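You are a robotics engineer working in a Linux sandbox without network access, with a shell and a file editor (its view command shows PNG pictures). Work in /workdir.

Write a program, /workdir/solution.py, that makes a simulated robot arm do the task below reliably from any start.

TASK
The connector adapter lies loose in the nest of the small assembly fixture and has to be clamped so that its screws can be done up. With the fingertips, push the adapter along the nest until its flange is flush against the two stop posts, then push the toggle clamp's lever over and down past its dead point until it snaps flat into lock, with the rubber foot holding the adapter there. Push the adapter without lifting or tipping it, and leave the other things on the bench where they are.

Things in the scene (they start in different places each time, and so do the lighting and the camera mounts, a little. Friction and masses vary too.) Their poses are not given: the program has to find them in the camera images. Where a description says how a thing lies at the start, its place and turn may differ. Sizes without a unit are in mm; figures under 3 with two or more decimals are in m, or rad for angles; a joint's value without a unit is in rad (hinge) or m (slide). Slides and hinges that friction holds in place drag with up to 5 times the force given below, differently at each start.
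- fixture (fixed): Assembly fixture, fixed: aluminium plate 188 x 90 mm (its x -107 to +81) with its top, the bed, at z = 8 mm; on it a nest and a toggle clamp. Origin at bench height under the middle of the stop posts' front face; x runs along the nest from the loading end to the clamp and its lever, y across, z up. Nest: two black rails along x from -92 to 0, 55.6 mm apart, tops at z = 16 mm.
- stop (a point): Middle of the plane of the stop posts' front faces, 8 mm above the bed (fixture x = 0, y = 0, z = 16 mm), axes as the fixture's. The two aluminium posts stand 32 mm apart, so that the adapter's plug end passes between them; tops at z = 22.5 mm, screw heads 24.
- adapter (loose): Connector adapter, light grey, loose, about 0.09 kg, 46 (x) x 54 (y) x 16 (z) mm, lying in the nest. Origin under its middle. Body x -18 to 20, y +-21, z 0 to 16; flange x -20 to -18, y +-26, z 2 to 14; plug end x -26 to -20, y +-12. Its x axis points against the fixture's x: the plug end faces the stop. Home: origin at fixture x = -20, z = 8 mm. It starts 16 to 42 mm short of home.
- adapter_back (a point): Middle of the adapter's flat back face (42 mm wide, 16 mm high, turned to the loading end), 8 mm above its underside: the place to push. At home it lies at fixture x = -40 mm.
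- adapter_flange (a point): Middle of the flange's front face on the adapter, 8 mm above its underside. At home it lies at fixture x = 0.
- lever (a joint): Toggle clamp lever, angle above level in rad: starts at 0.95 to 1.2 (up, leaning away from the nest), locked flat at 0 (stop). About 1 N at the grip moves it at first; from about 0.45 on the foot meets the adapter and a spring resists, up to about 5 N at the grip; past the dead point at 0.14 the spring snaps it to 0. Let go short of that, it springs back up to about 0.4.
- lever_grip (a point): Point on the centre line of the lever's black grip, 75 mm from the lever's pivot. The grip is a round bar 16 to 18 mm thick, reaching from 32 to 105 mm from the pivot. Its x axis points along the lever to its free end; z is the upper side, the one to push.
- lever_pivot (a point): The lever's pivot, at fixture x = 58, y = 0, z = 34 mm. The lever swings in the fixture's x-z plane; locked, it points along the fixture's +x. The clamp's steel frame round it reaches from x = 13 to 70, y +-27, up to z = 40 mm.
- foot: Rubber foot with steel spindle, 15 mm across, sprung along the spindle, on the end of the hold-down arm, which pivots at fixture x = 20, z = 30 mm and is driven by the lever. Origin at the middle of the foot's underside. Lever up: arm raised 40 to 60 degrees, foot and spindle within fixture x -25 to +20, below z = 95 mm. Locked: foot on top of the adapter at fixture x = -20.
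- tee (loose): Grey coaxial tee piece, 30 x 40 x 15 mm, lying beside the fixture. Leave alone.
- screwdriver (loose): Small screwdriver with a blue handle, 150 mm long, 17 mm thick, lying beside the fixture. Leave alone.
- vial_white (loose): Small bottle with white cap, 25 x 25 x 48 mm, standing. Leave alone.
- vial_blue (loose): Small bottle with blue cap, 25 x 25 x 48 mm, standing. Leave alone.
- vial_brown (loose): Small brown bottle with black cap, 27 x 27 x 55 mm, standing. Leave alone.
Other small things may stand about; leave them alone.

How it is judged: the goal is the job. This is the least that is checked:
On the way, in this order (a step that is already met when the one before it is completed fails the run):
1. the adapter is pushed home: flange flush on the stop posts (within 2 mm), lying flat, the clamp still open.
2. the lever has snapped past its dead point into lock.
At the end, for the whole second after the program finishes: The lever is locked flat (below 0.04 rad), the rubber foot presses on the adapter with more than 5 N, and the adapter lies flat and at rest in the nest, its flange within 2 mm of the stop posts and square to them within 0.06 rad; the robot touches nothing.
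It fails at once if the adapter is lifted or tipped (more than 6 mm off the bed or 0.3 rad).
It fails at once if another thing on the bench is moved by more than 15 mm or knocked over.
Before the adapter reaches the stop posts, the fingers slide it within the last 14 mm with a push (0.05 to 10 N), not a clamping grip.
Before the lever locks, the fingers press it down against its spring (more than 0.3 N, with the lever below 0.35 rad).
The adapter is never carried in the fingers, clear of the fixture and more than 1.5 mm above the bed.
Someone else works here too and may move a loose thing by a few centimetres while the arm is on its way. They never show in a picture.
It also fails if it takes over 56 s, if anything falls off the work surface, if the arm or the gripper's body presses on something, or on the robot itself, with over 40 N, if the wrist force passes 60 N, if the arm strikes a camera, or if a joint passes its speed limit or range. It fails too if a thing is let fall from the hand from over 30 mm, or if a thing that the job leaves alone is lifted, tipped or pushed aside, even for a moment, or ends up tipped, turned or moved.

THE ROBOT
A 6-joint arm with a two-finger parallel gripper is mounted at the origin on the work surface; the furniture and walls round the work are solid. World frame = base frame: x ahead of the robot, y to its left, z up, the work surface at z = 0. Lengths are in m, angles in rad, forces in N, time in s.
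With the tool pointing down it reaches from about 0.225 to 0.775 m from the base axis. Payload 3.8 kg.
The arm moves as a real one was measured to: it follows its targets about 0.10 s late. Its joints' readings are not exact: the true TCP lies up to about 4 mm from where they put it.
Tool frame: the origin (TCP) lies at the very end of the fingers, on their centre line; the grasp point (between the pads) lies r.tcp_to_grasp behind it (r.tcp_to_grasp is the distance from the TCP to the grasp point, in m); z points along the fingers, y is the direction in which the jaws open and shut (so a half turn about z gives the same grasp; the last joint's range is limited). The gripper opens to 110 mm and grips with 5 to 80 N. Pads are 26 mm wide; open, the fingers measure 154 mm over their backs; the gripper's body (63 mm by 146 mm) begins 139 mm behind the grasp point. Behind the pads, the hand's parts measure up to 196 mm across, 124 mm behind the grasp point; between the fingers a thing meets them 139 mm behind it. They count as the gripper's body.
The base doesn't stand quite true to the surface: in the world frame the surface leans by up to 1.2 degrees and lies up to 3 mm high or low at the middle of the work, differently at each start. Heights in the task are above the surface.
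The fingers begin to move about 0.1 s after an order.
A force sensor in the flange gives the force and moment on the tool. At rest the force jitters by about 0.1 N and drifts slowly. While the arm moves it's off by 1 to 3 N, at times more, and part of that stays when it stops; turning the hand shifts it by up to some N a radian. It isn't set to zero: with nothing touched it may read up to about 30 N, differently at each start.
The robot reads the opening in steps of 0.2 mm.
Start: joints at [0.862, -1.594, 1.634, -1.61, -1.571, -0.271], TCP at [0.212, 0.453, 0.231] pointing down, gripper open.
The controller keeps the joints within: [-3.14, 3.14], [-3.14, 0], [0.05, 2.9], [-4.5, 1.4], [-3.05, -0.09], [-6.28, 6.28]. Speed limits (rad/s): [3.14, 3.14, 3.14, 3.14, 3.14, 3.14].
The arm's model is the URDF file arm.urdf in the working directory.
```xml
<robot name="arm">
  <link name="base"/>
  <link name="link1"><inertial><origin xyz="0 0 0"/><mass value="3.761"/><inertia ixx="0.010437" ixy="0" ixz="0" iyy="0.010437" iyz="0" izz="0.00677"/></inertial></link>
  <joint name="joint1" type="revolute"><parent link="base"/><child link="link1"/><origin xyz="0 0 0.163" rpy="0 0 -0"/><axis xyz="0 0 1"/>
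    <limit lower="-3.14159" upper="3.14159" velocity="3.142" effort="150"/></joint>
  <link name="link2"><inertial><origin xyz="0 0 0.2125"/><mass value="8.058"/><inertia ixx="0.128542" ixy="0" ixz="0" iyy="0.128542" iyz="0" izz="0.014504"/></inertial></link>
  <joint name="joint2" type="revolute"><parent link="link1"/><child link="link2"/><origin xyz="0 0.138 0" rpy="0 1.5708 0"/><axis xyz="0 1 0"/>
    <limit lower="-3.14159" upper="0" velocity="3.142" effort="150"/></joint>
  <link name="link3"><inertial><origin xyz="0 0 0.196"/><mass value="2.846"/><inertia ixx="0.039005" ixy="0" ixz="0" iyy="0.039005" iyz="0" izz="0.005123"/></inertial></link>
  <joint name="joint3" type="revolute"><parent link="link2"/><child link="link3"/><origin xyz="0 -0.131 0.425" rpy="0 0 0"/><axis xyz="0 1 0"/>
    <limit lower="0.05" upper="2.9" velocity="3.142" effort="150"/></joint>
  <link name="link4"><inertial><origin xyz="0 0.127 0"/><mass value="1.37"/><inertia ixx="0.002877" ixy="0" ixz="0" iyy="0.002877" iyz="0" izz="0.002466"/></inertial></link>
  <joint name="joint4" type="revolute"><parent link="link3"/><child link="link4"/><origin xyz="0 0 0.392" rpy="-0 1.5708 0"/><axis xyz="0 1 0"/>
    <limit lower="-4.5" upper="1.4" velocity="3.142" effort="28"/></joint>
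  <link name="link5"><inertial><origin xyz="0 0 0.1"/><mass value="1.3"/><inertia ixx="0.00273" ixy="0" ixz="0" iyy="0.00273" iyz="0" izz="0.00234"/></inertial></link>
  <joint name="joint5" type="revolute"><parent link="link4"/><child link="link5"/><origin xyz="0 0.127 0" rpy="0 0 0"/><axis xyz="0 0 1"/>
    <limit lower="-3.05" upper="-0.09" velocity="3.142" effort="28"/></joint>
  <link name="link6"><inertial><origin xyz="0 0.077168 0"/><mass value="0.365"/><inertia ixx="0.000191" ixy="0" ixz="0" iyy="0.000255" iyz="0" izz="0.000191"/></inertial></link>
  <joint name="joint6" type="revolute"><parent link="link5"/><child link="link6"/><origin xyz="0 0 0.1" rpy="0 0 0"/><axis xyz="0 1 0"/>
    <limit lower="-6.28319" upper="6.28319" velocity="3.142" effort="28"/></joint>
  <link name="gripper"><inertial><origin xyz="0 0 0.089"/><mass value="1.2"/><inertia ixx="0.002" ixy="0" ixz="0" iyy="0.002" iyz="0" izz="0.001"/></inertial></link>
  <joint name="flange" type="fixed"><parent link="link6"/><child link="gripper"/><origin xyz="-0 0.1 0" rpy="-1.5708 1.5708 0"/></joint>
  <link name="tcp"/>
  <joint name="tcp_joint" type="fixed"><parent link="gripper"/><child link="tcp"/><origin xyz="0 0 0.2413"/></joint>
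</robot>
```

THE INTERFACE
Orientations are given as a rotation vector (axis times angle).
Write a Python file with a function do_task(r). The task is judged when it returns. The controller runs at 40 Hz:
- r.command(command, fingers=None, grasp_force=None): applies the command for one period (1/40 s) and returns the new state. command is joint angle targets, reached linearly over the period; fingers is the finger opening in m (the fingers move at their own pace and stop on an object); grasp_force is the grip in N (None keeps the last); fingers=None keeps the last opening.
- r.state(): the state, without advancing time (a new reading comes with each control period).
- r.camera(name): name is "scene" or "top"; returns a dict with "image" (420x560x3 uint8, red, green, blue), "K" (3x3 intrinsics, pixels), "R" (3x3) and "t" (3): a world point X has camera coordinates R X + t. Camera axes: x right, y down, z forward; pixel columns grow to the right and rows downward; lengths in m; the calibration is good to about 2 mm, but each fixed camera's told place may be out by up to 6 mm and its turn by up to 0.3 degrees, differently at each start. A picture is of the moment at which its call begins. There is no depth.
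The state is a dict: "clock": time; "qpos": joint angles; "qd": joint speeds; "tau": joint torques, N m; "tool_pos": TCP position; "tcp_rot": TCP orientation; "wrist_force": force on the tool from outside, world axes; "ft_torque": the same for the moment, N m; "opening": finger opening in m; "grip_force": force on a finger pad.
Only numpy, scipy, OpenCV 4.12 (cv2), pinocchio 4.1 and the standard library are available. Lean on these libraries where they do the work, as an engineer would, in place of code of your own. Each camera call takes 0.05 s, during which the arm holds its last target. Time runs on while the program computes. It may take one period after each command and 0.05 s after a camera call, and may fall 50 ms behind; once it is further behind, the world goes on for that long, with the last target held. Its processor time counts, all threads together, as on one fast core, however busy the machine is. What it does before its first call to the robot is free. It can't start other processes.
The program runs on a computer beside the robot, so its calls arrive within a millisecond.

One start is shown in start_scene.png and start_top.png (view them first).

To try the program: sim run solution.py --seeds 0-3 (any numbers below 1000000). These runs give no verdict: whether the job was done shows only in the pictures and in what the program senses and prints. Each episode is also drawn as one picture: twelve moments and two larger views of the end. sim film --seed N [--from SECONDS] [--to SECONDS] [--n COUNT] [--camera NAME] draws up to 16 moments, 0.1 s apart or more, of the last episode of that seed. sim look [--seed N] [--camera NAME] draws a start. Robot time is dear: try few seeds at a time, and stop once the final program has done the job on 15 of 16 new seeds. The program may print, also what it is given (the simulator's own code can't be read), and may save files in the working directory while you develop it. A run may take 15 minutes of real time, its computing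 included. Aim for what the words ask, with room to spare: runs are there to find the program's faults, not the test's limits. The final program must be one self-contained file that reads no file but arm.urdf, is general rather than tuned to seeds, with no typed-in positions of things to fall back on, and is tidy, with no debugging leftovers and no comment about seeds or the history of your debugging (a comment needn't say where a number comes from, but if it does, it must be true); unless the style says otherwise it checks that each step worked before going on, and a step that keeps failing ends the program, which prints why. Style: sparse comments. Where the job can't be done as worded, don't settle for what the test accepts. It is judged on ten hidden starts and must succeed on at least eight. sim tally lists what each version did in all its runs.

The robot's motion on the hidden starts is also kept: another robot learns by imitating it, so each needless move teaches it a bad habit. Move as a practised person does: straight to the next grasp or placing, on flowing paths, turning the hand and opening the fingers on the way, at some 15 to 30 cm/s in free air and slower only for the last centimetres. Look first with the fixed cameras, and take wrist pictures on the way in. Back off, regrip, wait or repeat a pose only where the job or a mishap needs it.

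View /workdir/start_scene.png

View /workdir/start_top.png

```bash
cd /workdir; ls -la; sim --help; nproc; python3 -c "import cv2,scipy,pinocchio;print('ok')"; python3 -c "import matplotlib"
```

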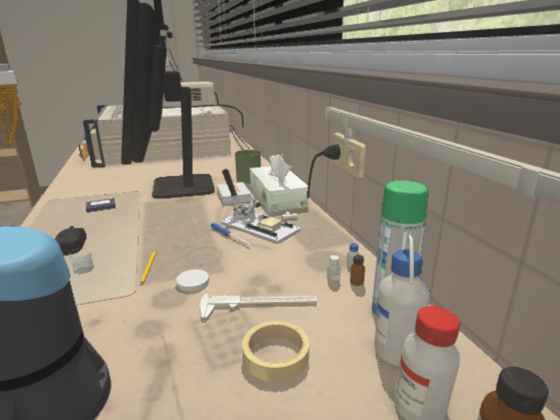

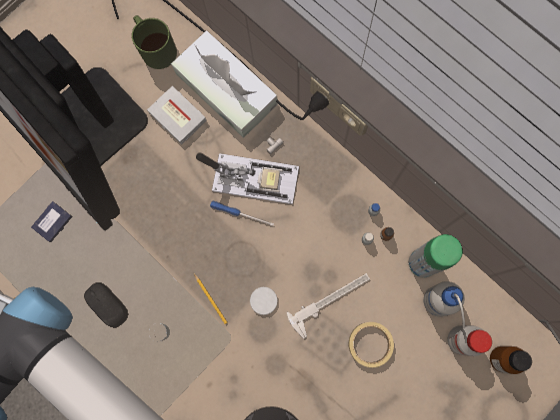

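```text
total 616
drwxr-xr-x  3 agent agent   4096 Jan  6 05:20 .
drwxr-xr-x 23 root  root    4096 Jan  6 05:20 ..
-rw-r--r--  1 agent agent   2853 Jan  1  1970 arm.urdf
drwxr-xr-x  2 agent agent   4096 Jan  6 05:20 pics
-rw-r--r--  1 agent agent 279043 Jan  1  1970 start_scene.png
-rw-r--r--  1 agent agent 328723 Jan  1  1970 start_top.png
usage: sim [-h] {run,look,film,tally} ...

positional arguments:
  {run,look,film,tally}

options:
  -h, --help            show this help message and exit
4
ok
Traceback (most recent call last):
  File "<string>", line 1, in <module>
    import matplotlib
ModuleNotFoundError: No module named 'matplotlib'
```

```bash
cd /workdir; for c in run look film tally; do sim $c --help; done; ls pics; sim tally
python3 -c "
import cv2
a=cv2.imread('start_top.png')[130:240,180:320];b=cv2.imread('start_scene.png')[155:265,190:330]
import numpy as np
cv2.imwrite('/tmp/z.png',np.vstack([cv2.resize(x,None,fx=7,fy=7,interpolation=cv2.INTER_CUBIC) for x in (a,b)]))"
```

View /tmp/z.png

```text
usage: sim run [-h] [--seeds SEEDS] [--film] program

positional arguments:
  program

options:
  -h, --help     show this help message and exit
  --seeds SEEDS
  --film
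usage: sim look [-h] [--seed SEED] [--camera CAMERA]

options:
  -h, --help       show this help message and exit
  --seed SEED
  --camera CAMERA
usage: sim film [-h] [--seed SEED] [--from START] [--to STOP] [--n N]
                [--camera CAMERA]

options:
  -h, --help       show this help message and exit
  --seed SEED
  --from START
  --to STOP
  --n N
  --camera CAMERA
usage: sim tally [-h] [program]

positional arguments:
  program

options:
  -h, --help  show this help message and exit
no runs yet
```

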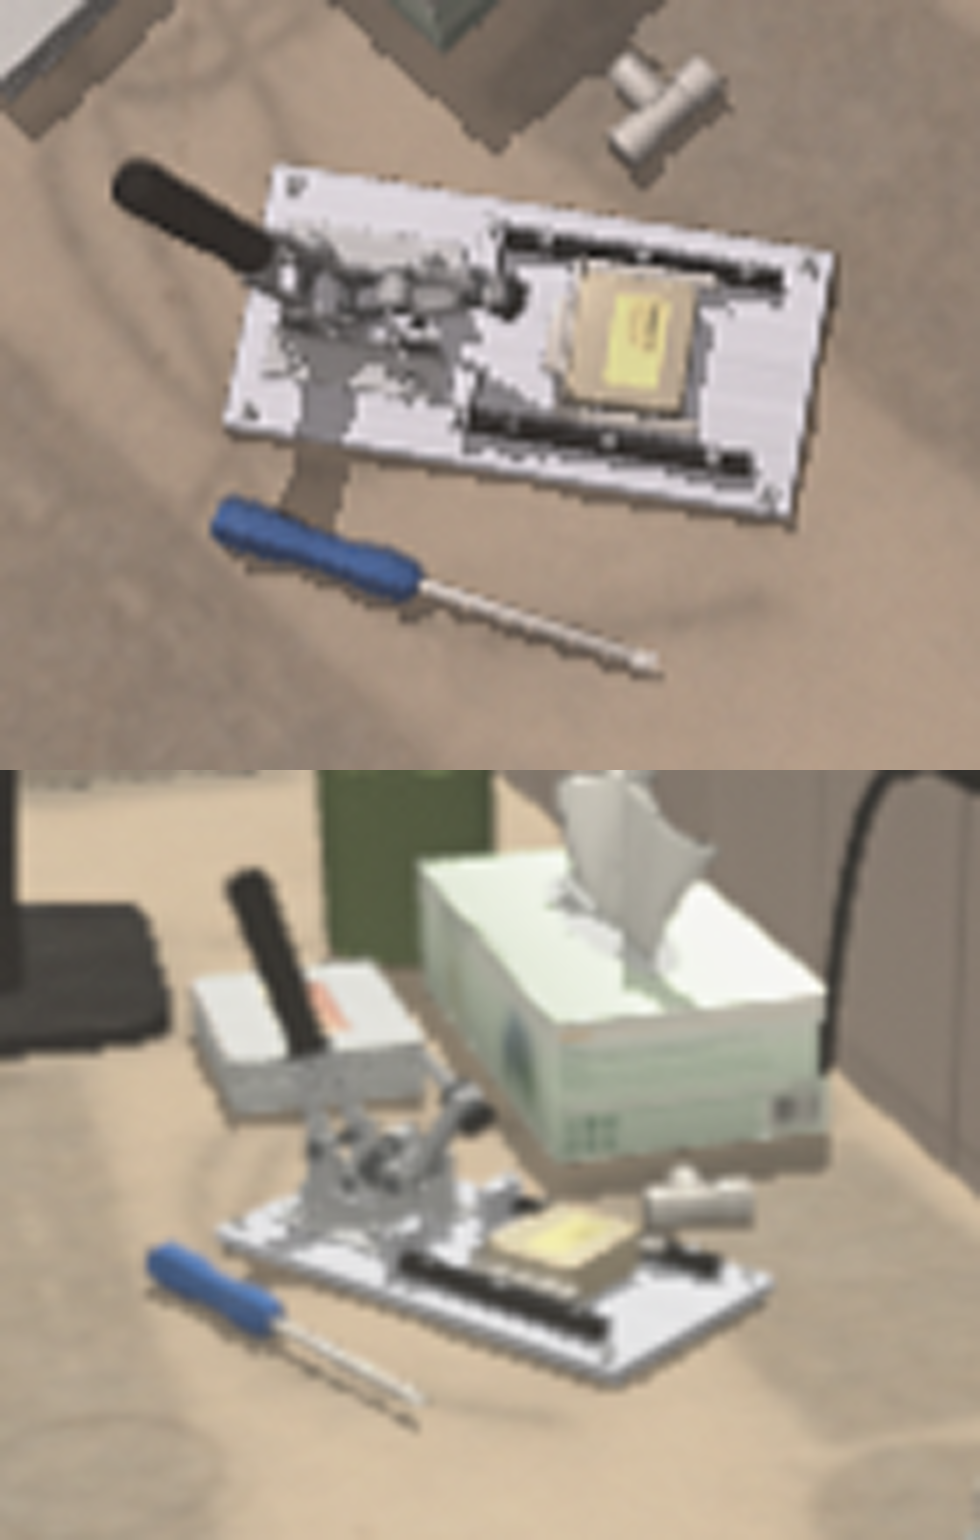

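```bash
cd /workdir; mkdir -p data; sim look --seed 1; sim look --seed 2 --camera top; cat > grab.py <<'E'
import numpy as np, pickle, time, os
def do_task(r):
    d={n:r.camera(n) for n in ('top','scene')}
    d['s']=r.state(); d['g']=r.tcp_to_grasp
    n=len(os.listdir('data'))
    pickle.dump(d,open(f'data/{n:02d}.pkl','wb'))
    if n==0:
        print(d['s'],d['g'],[a for a in dir(r) if a[0]!='_'])
        for k in('top','scene'): print(d[k]['K'],d[k]['R'],-d[k]['R'].T@d[k]['t'])
E
sim run grab.py --seeds 0-0; ls data pics
```

```text
picture: /workdir/pics/look_1.png
picture: /workdir/pics/look_2.png
seed 0: ran (1.4 s)
  peaks (forces smoothed over 0.04 s; joint_speed as a share of its limit): {'wrist_N': 0.02, 'joint_speed': 0.0}
  printed:
    {'clock': 0.1, 'qpos': array([ 0.861696, -1.594296,  1.6338  , -1.610304, -1.5708  , -0.271296]), 'qd': array([-0.00098157, -0.00145076,  0.00119944,  0.00035494, -0.00121983,
           -0.00019353]), 'tau': array([ 6.27846528e-03, -2.38180271e+01, -2.45695776e+01, -2.83791281e+00,
           -2.12901073e-02,  4.13073948e-02]), 'tool_pos': array([0.21196731, 0.45284552, 0.23110148]), 'tcp_rot': array([-1.68602347e+00,  2.65083015e+00, -3.84163893e-06]), 'wrist_force': array([  3.51213583,   5.9936288 , -10.26424603]), 'ft_torque': array([ 0.28827676, -0.04973625,  0.0772122 ]), 'grip_force': 0.0, 'opening': 0.11051699999999999} 0.0189 ['PlanningError', 'camera', 'command', 'state', 'tcp_to_grasp']
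    [[621.26704805   0.         282.3833518 ]
     [  0.         621.26704805 206.81069936]
     [  0.           0.           1.        ]] [[-0.00417122 -0.99994144 -0.00998564]
     [-0.97667644  0.00621748 -0.21462637]
     [ 0.21467589  0.00885748 -0.97664518]] [ 0.23662441 -0.04610169  1.37531557]
    [[388.95576208   0.         279.18256871]
     [  0.         388.95576208 208.24006363]
     [  0.           0.           1.        ]] [[ 0.4563886  -0.88884072 -0.0408855 ]
     [-0.31796537 -0.12000339 -0.94047712]
     [ 0.83102796  0.44222321 -0.33738875]] [-0.19771106 -0.43450466  0.37004167]
1 run
data:
00.pkl

pics:
look_1.png
look_2.png
```

```bash
cd /workdir; sim run grab.py --seeds 1-11 | grep -c ran; python3 -c "
import cv2,pickle,numpy as np
D=[pickle.load(open(f'data/{i:02d}.pkl','rb')) for i in range(12)]
for k in('top','scene'):
  im=[d[k]['image'][...,::-1] for d in D]
  cv2.imwrite(f'/tmp/{k}.png',np.vstack([np.hstack(im[i:i+3]) for i in range(0,12,3)]))
for d in D: print([np.round(-d[k]['R'].T@d[k]['t'],3) for k in('top','scene')],d['s']['qpos'].round(2))
"
```

View /tmp/top.png

View /tmp/scene.png

```text
11
[array([ 0.237, -0.046,  1.375]), array([-0.198, -0.435,  0.37 ])] [ 0.86 -1.59  1.63 -1.61 -1.57 -0.27]
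[array([ 0.217, -0.068,  1.395]), array([-0.204, -0.436,  0.372])] [ 0.86 -1.59  1.63 -1.61 -1.57 -0.27]
[array([ 0.259, -0.04 ,  1.372]), array([-0.175, -0.412,  0.386])] [ 0.86 -1.59  1.63 -1.61 -1.57 -0.27]
[array([ 0.21 , -0.057,  1.384]), array([-0.2  , -0.421,  0.366])] [ 0.86 -1.59  1.63 -1.61 -1.57 -0.27]
[array([ 0.254, -0.038,  1.371]), array([-0.182, -0.407,  0.408])] [ 0.86 -1.59  1.63 -1.61 -1.57 -0.27]
[array([ 0.213, -0.067,  1.394]), array([-0.191, -0.409,  0.366])] [ 0.86 -1.59  1.63 -1.61 -1.57 -0.27]
[array([ 0.24 , -0.067,  1.402]), array([-0.174, -0.404,  0.408])] [ 0.86 -1.59  1.63 -1.61 -1.57 -0.27]
[array([ 0.224, -0.055,  1.364]), array([-0.215, -0.43 ,  0.357])] [ 0.86 -1.59  1.63 -1.61 -1.57 -0.27]
[array([ 0.221, -0.034,  1.388]), array([-0.21 , -0.41 ,  0.397])] [ 0.86 -1.59  1.63 -1.61 -1.57 -0.27]
[array([ 0.203, -0.036,  1.361]), array([-0.214, -0.404,  0.386])] [ 0.86 -1.59  1.63 -1.61 -1.57 -0.27]
[array([ 0.229, -0.038,  1.395]), array([-0.196, -0.395,  0.383])] [ 0.86 -1.59  1.63 -1.61 -1.57 -0.27]
[array([ 0.244, -0.057,  1.404]), array([-0.206, -0.412,  0.379])] [ 0.86 -1.59  1.63 -1.61 -1.57 -0.27]
```

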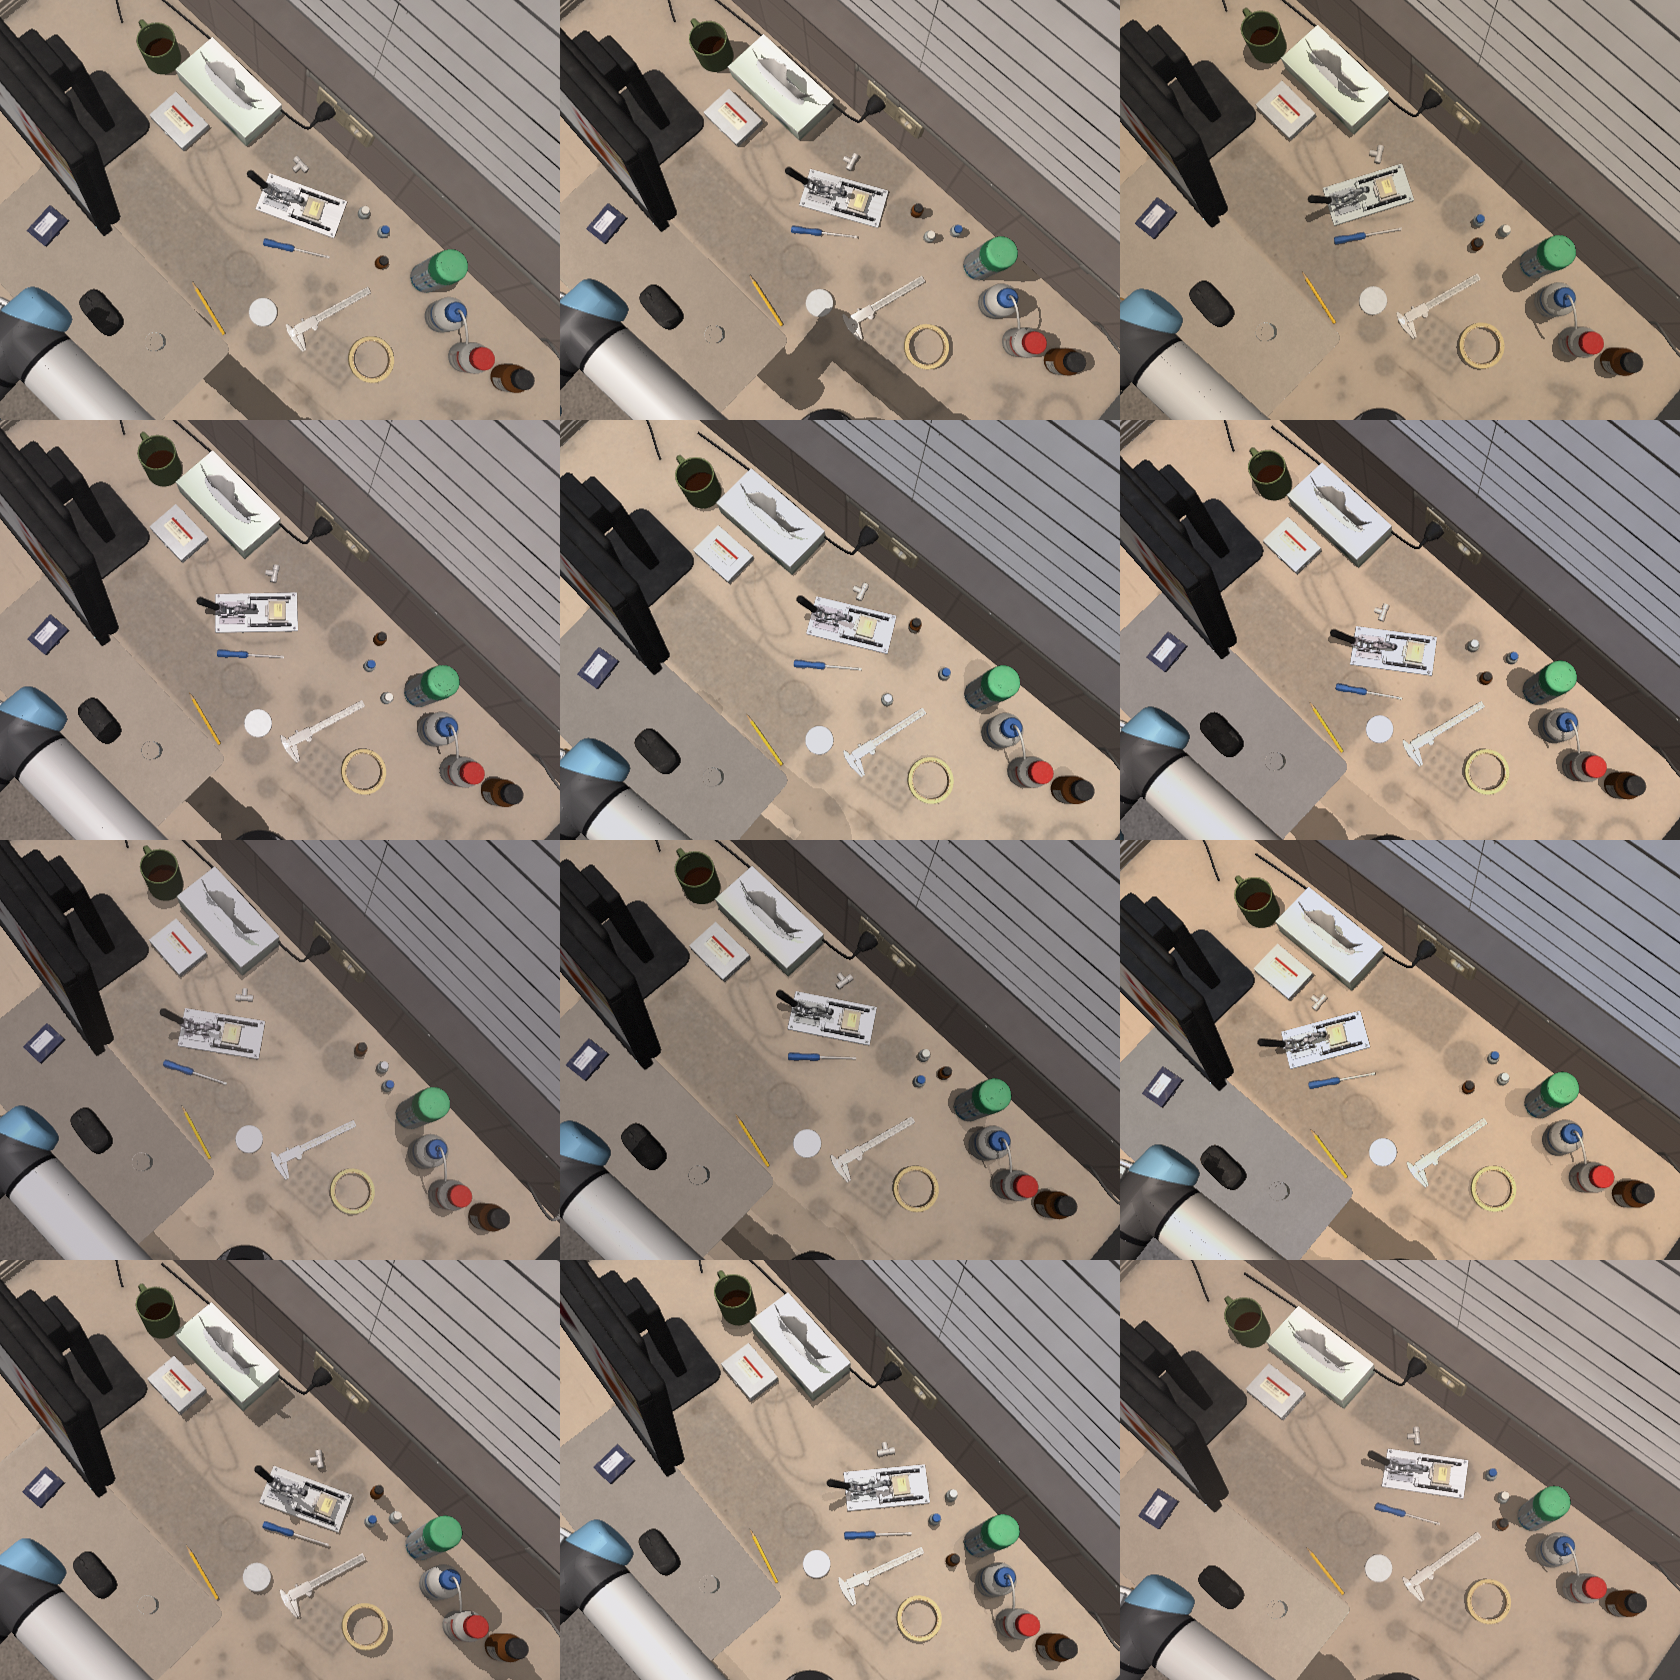

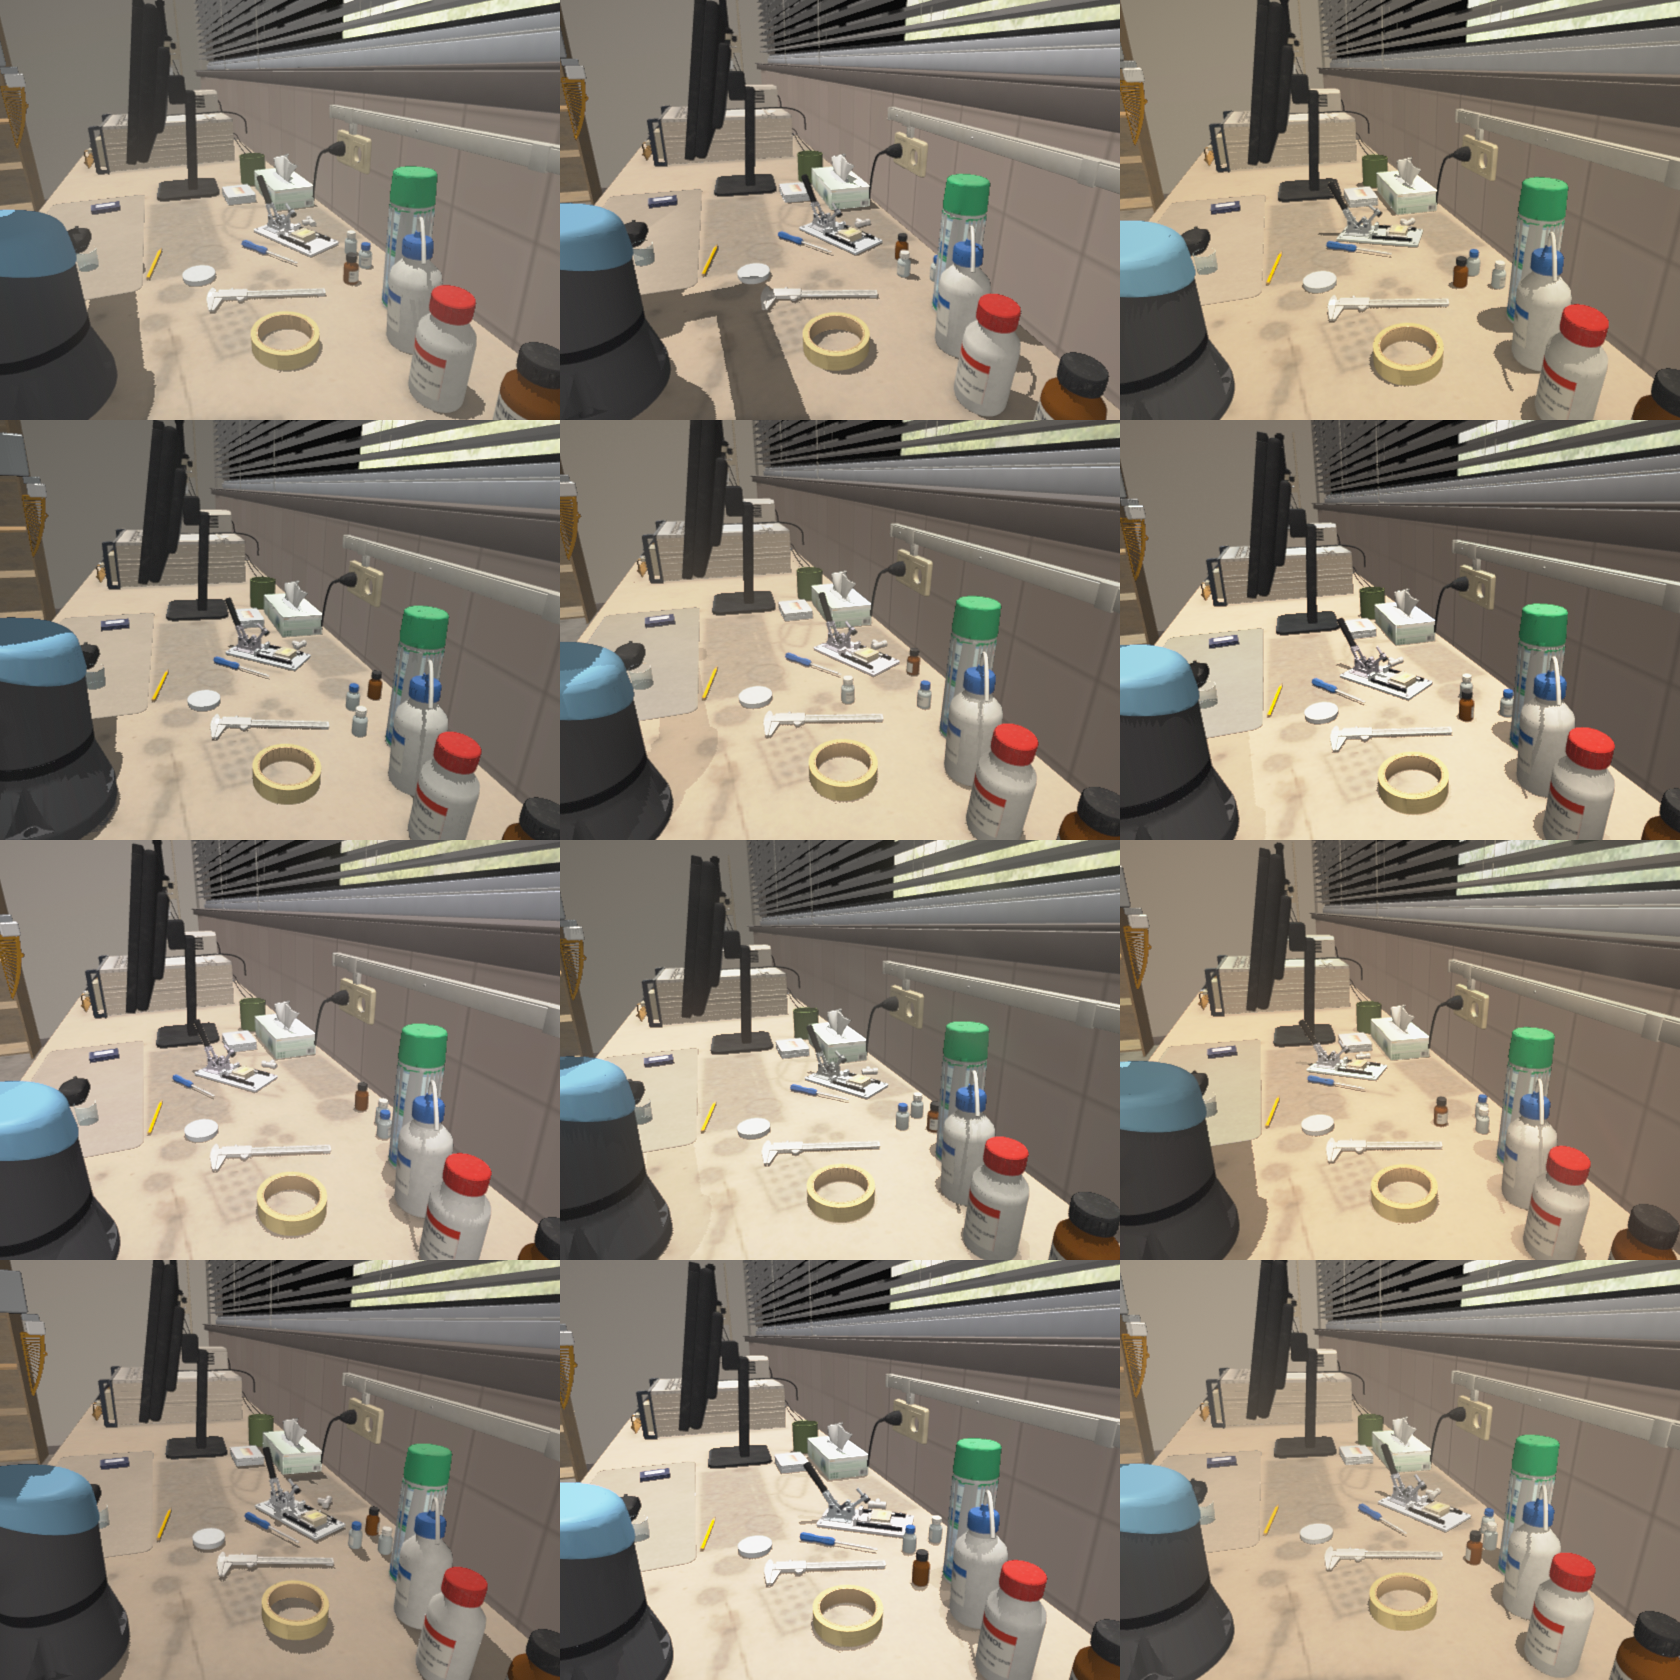

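```bash
cd /workdir; python3 -c "
import cv2,pickle,numpy as np
d=pickle.load(open('data/08.pkl','rb'))
a=d['top']['image'][0:280,0:280,::-1];b=d['scene']['image'][0:280,60:340,::-1]
g=lambda x:cv2.resize(((x/255.)**.55*255).astype('u1'),None,fx=3.5,fy=3.5,interpolation=cv2.INTER_CUBIC)
cv2.imwrite('/tmp/z.png',np.hstack([g(a),g(b)]))
"; sim look --seed 8 --camera foo
```

View /tmp/z.png

View /workdir/pics/look_1.png

```text
refused: cameras: scene, top
```

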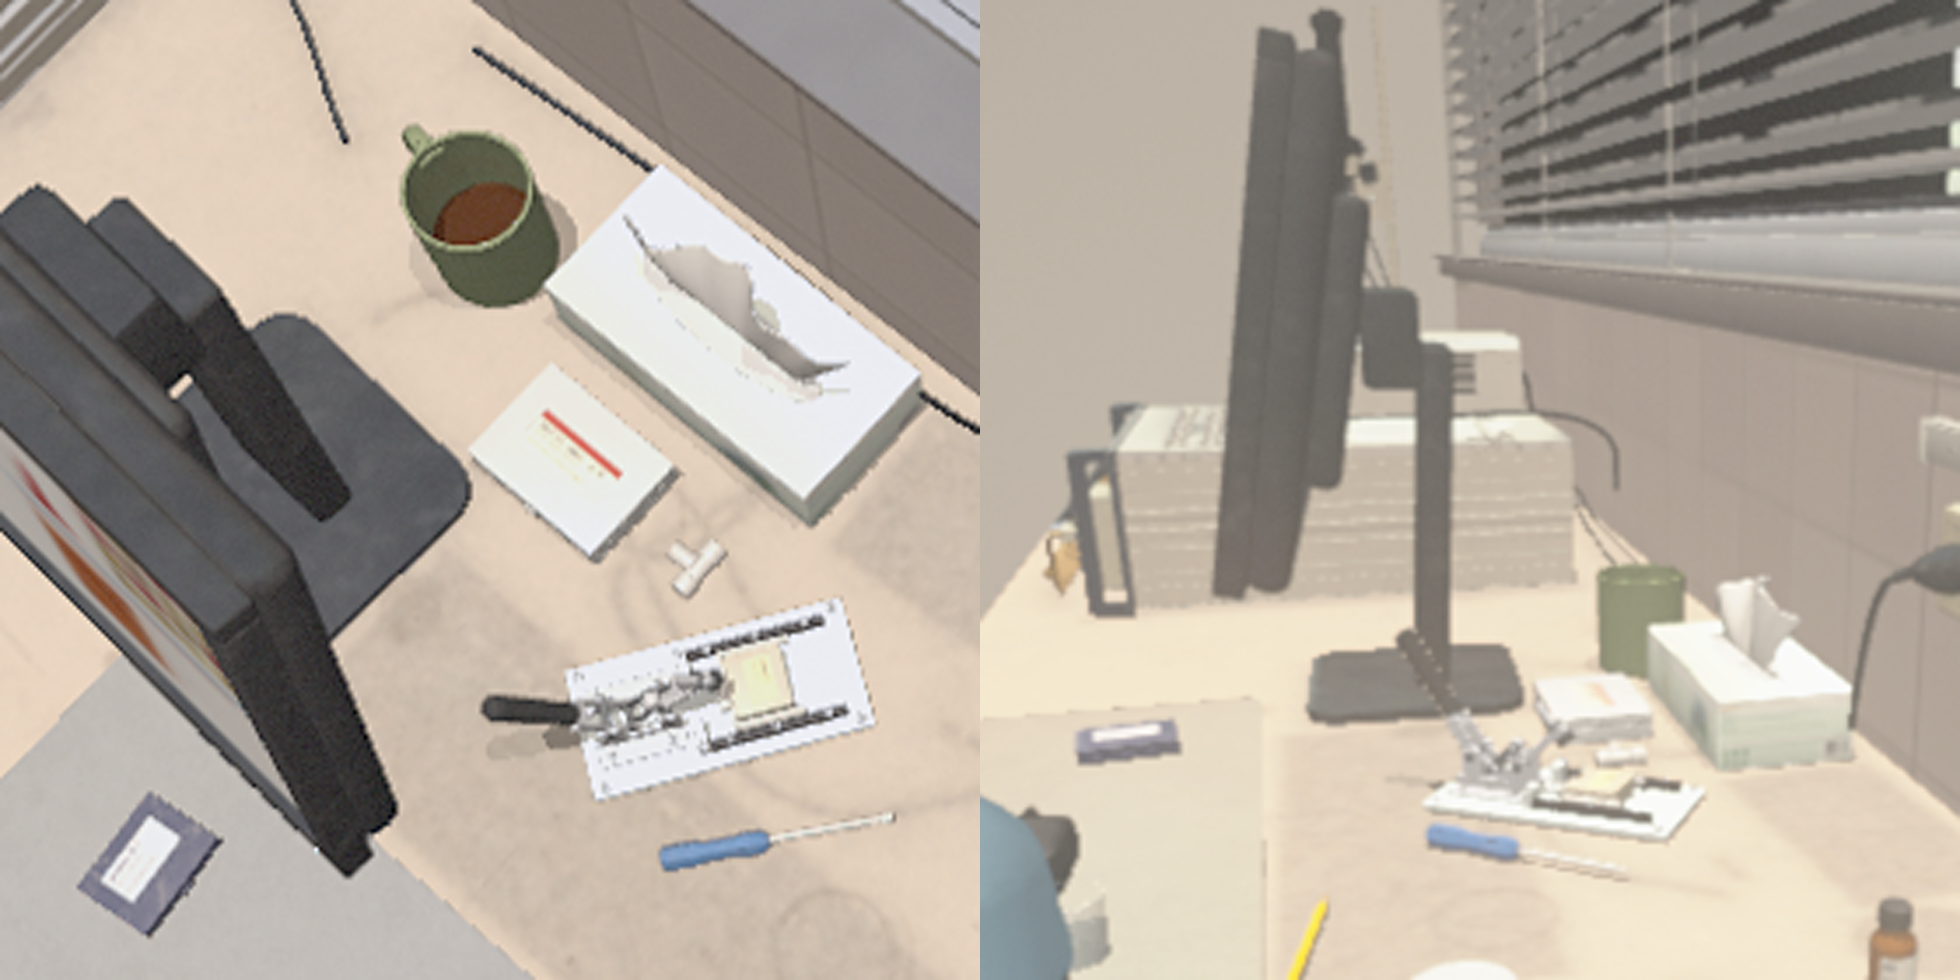

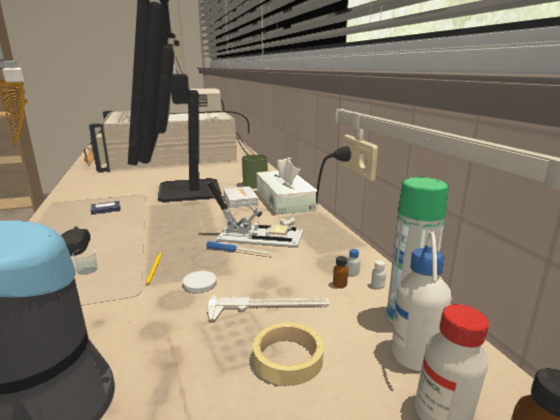

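```bash
cd /workdir; cat > /tmp/t.py <<'E'
import cv2,pickle,numpy as np
d=pickle.load(open('data/08.pkl','rb'))
def ray(c,u):
    return -c['R'].T@c['t'], c['R'].T@np.linalg.solve(c['K'],[*u,1])
def tri(a,b):
    o1,d1=ray(d['top'],np.array(a)/3.5-.36);o2,d2=ray(d['scene'],(np.array(b)-[980,0])/3.5+[60,0]-.36)
    s=np.linalg.lstsq(np.c_[d1,-d2],o2-o1,rcond=None)[0]
    return (o1+s[0]*d1).round(3),(o2+s[1]*d2).round(3)
def pl(a,z):
    o,v=ray(d['top'],np.array(a)/3.5-.36);return (o+v*(z-o[2])/v[2]).round(3)
print('mon bot front',tri((348,877),(1214,595)))
print('mon top front',tri((213,636),(1259,30)))
print('mon bot back',tri((397,810),(1288,588)))
print('mon top back',tri((290,570),(1330,55)))
print('lever tip',tri((490,708),(1408,638)))
print('tissue',tri((918,376),(1848,688)),tri((808,496),(1712,698)))
print('plate',tri((843,598),(1706,790)),tri((876,722),(1665,832)),tri((598,800),(1425,803)))
print('mon top far',pl((0,425),.47))
print('wall',pl((480,0),0),pl((980,395),0))
print('base',pl((470,490),.02),pl((335,635),.02))
E
python3 /tmp/t.py
for s in 2 3 4 5 6 7 8 9 10 11 1; do sim look --seed $s --camera top >/dev/null; done
python3 -c "
import cv2,pickle,numpy as np
D=[pickle.load(open(f'data/{i:02d}.pkl','rb'))['top']['image'][...,::-1].astype(float) for i in range(12)]
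for s in range(1,12):
  a=cv2.imread(f'pics/look_{s}.png');e=[abs(a-x).mean() for x in D];print(s,np.argmin(e),min(e))"
```

```text
mon bot front (array([0.442, 0.317, 0.163]), array([0.443, 0.317, 0.163]))
mon top front (array([0.486, 0.27 , 0.513]), array([0.486, 0.27 , 0.513]))
mon bot back (array([0.478, 0.288, 0.164]), array([0.48 , 0.286, 0.164]))
mon top back (array([0.515, 0.241, 0.501]), array([0.515, 0.242, 0.501]))
lever tip (array([0.545, 0.242, 0.117]), array([0.547, 0.239, 0.117]))
tissue (array([ 0.753, -0.032,  0.065]), array([ 0.751, -0.029,  0.064])) (array([0.678, 0.045, 0.066]), array([0.673, 0.052, 0.065]))
plate (array([0.624, 0.031, 0.01 ]), array([0.624, 0.031, 0.01 ])) (array([0.538, 0.016, 0.013]), array([0.538, 0.017, 0.013])) (array([0.505, 0.199, 0.01 ]), array([0.505, 0.198, 0.01 ]))
mon top far [0.606 0.378 0.47 ]
wall [1.09  0.252 0.   ] [ 0.761 -0.073  0.   ]
base [0.719 0.27  0.02 ] [0.628 0.362 0.02 ]
1 11 49.50453798185941
2 1 0.0
[ WARN:0@0.121] global loadsave.cpp:275 findDecoder imread_('pics/look_3.png'): can't open/read file: check file path/integrity
Traceback (most recent call last):
  File "<string>", line 5, in <module>
    a=cv2.imread(f'pics/look_{s}.png');e=[abs(a-x).mean() for x in D];print(s,np.argmin(e),min(e))
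                                              ~^~
TypeError: unsupported operand type(s) for -: 'NoneType' and 'float'
```

```bash
cd /workdir; ls pics; sim look --seed 3 --camera top
```

```text
look_1.png
look_10.png
look_11.png
look_12.png
look_13.png
look_14.png
look_2.png
look_4.png
look_5.png
look_6.png
look_7.png
look_8.png
look_9.png
picture: /workdir/pics/look_15.png
```

```bash
cd /workdir; python3 -c "
import cv2,pickle,numpy as np
D=[pickle.load(open(f'data/{i:02d}.pkl','rb'))['top']['image'][...,::-1].astype(float) for i in range(12)]
for n,s in zip(range(4,15),[2,3,4,5,6,7,8,9,10,11,1]):
  a=cv2.imread(f'pics/look_{n}.png');e=[abs(a-x).mean() for x in D];print(s,np.argmin(e),min(e))"
```

```text
2 1 0.0
3 3 0.0
4 4 0.0
5 5 0.0
6 6 0.0
7 7 0.0
8 8 0.0
9 10 0.0
10 11 0.0
11 9 0.0
1 2 0.0
```

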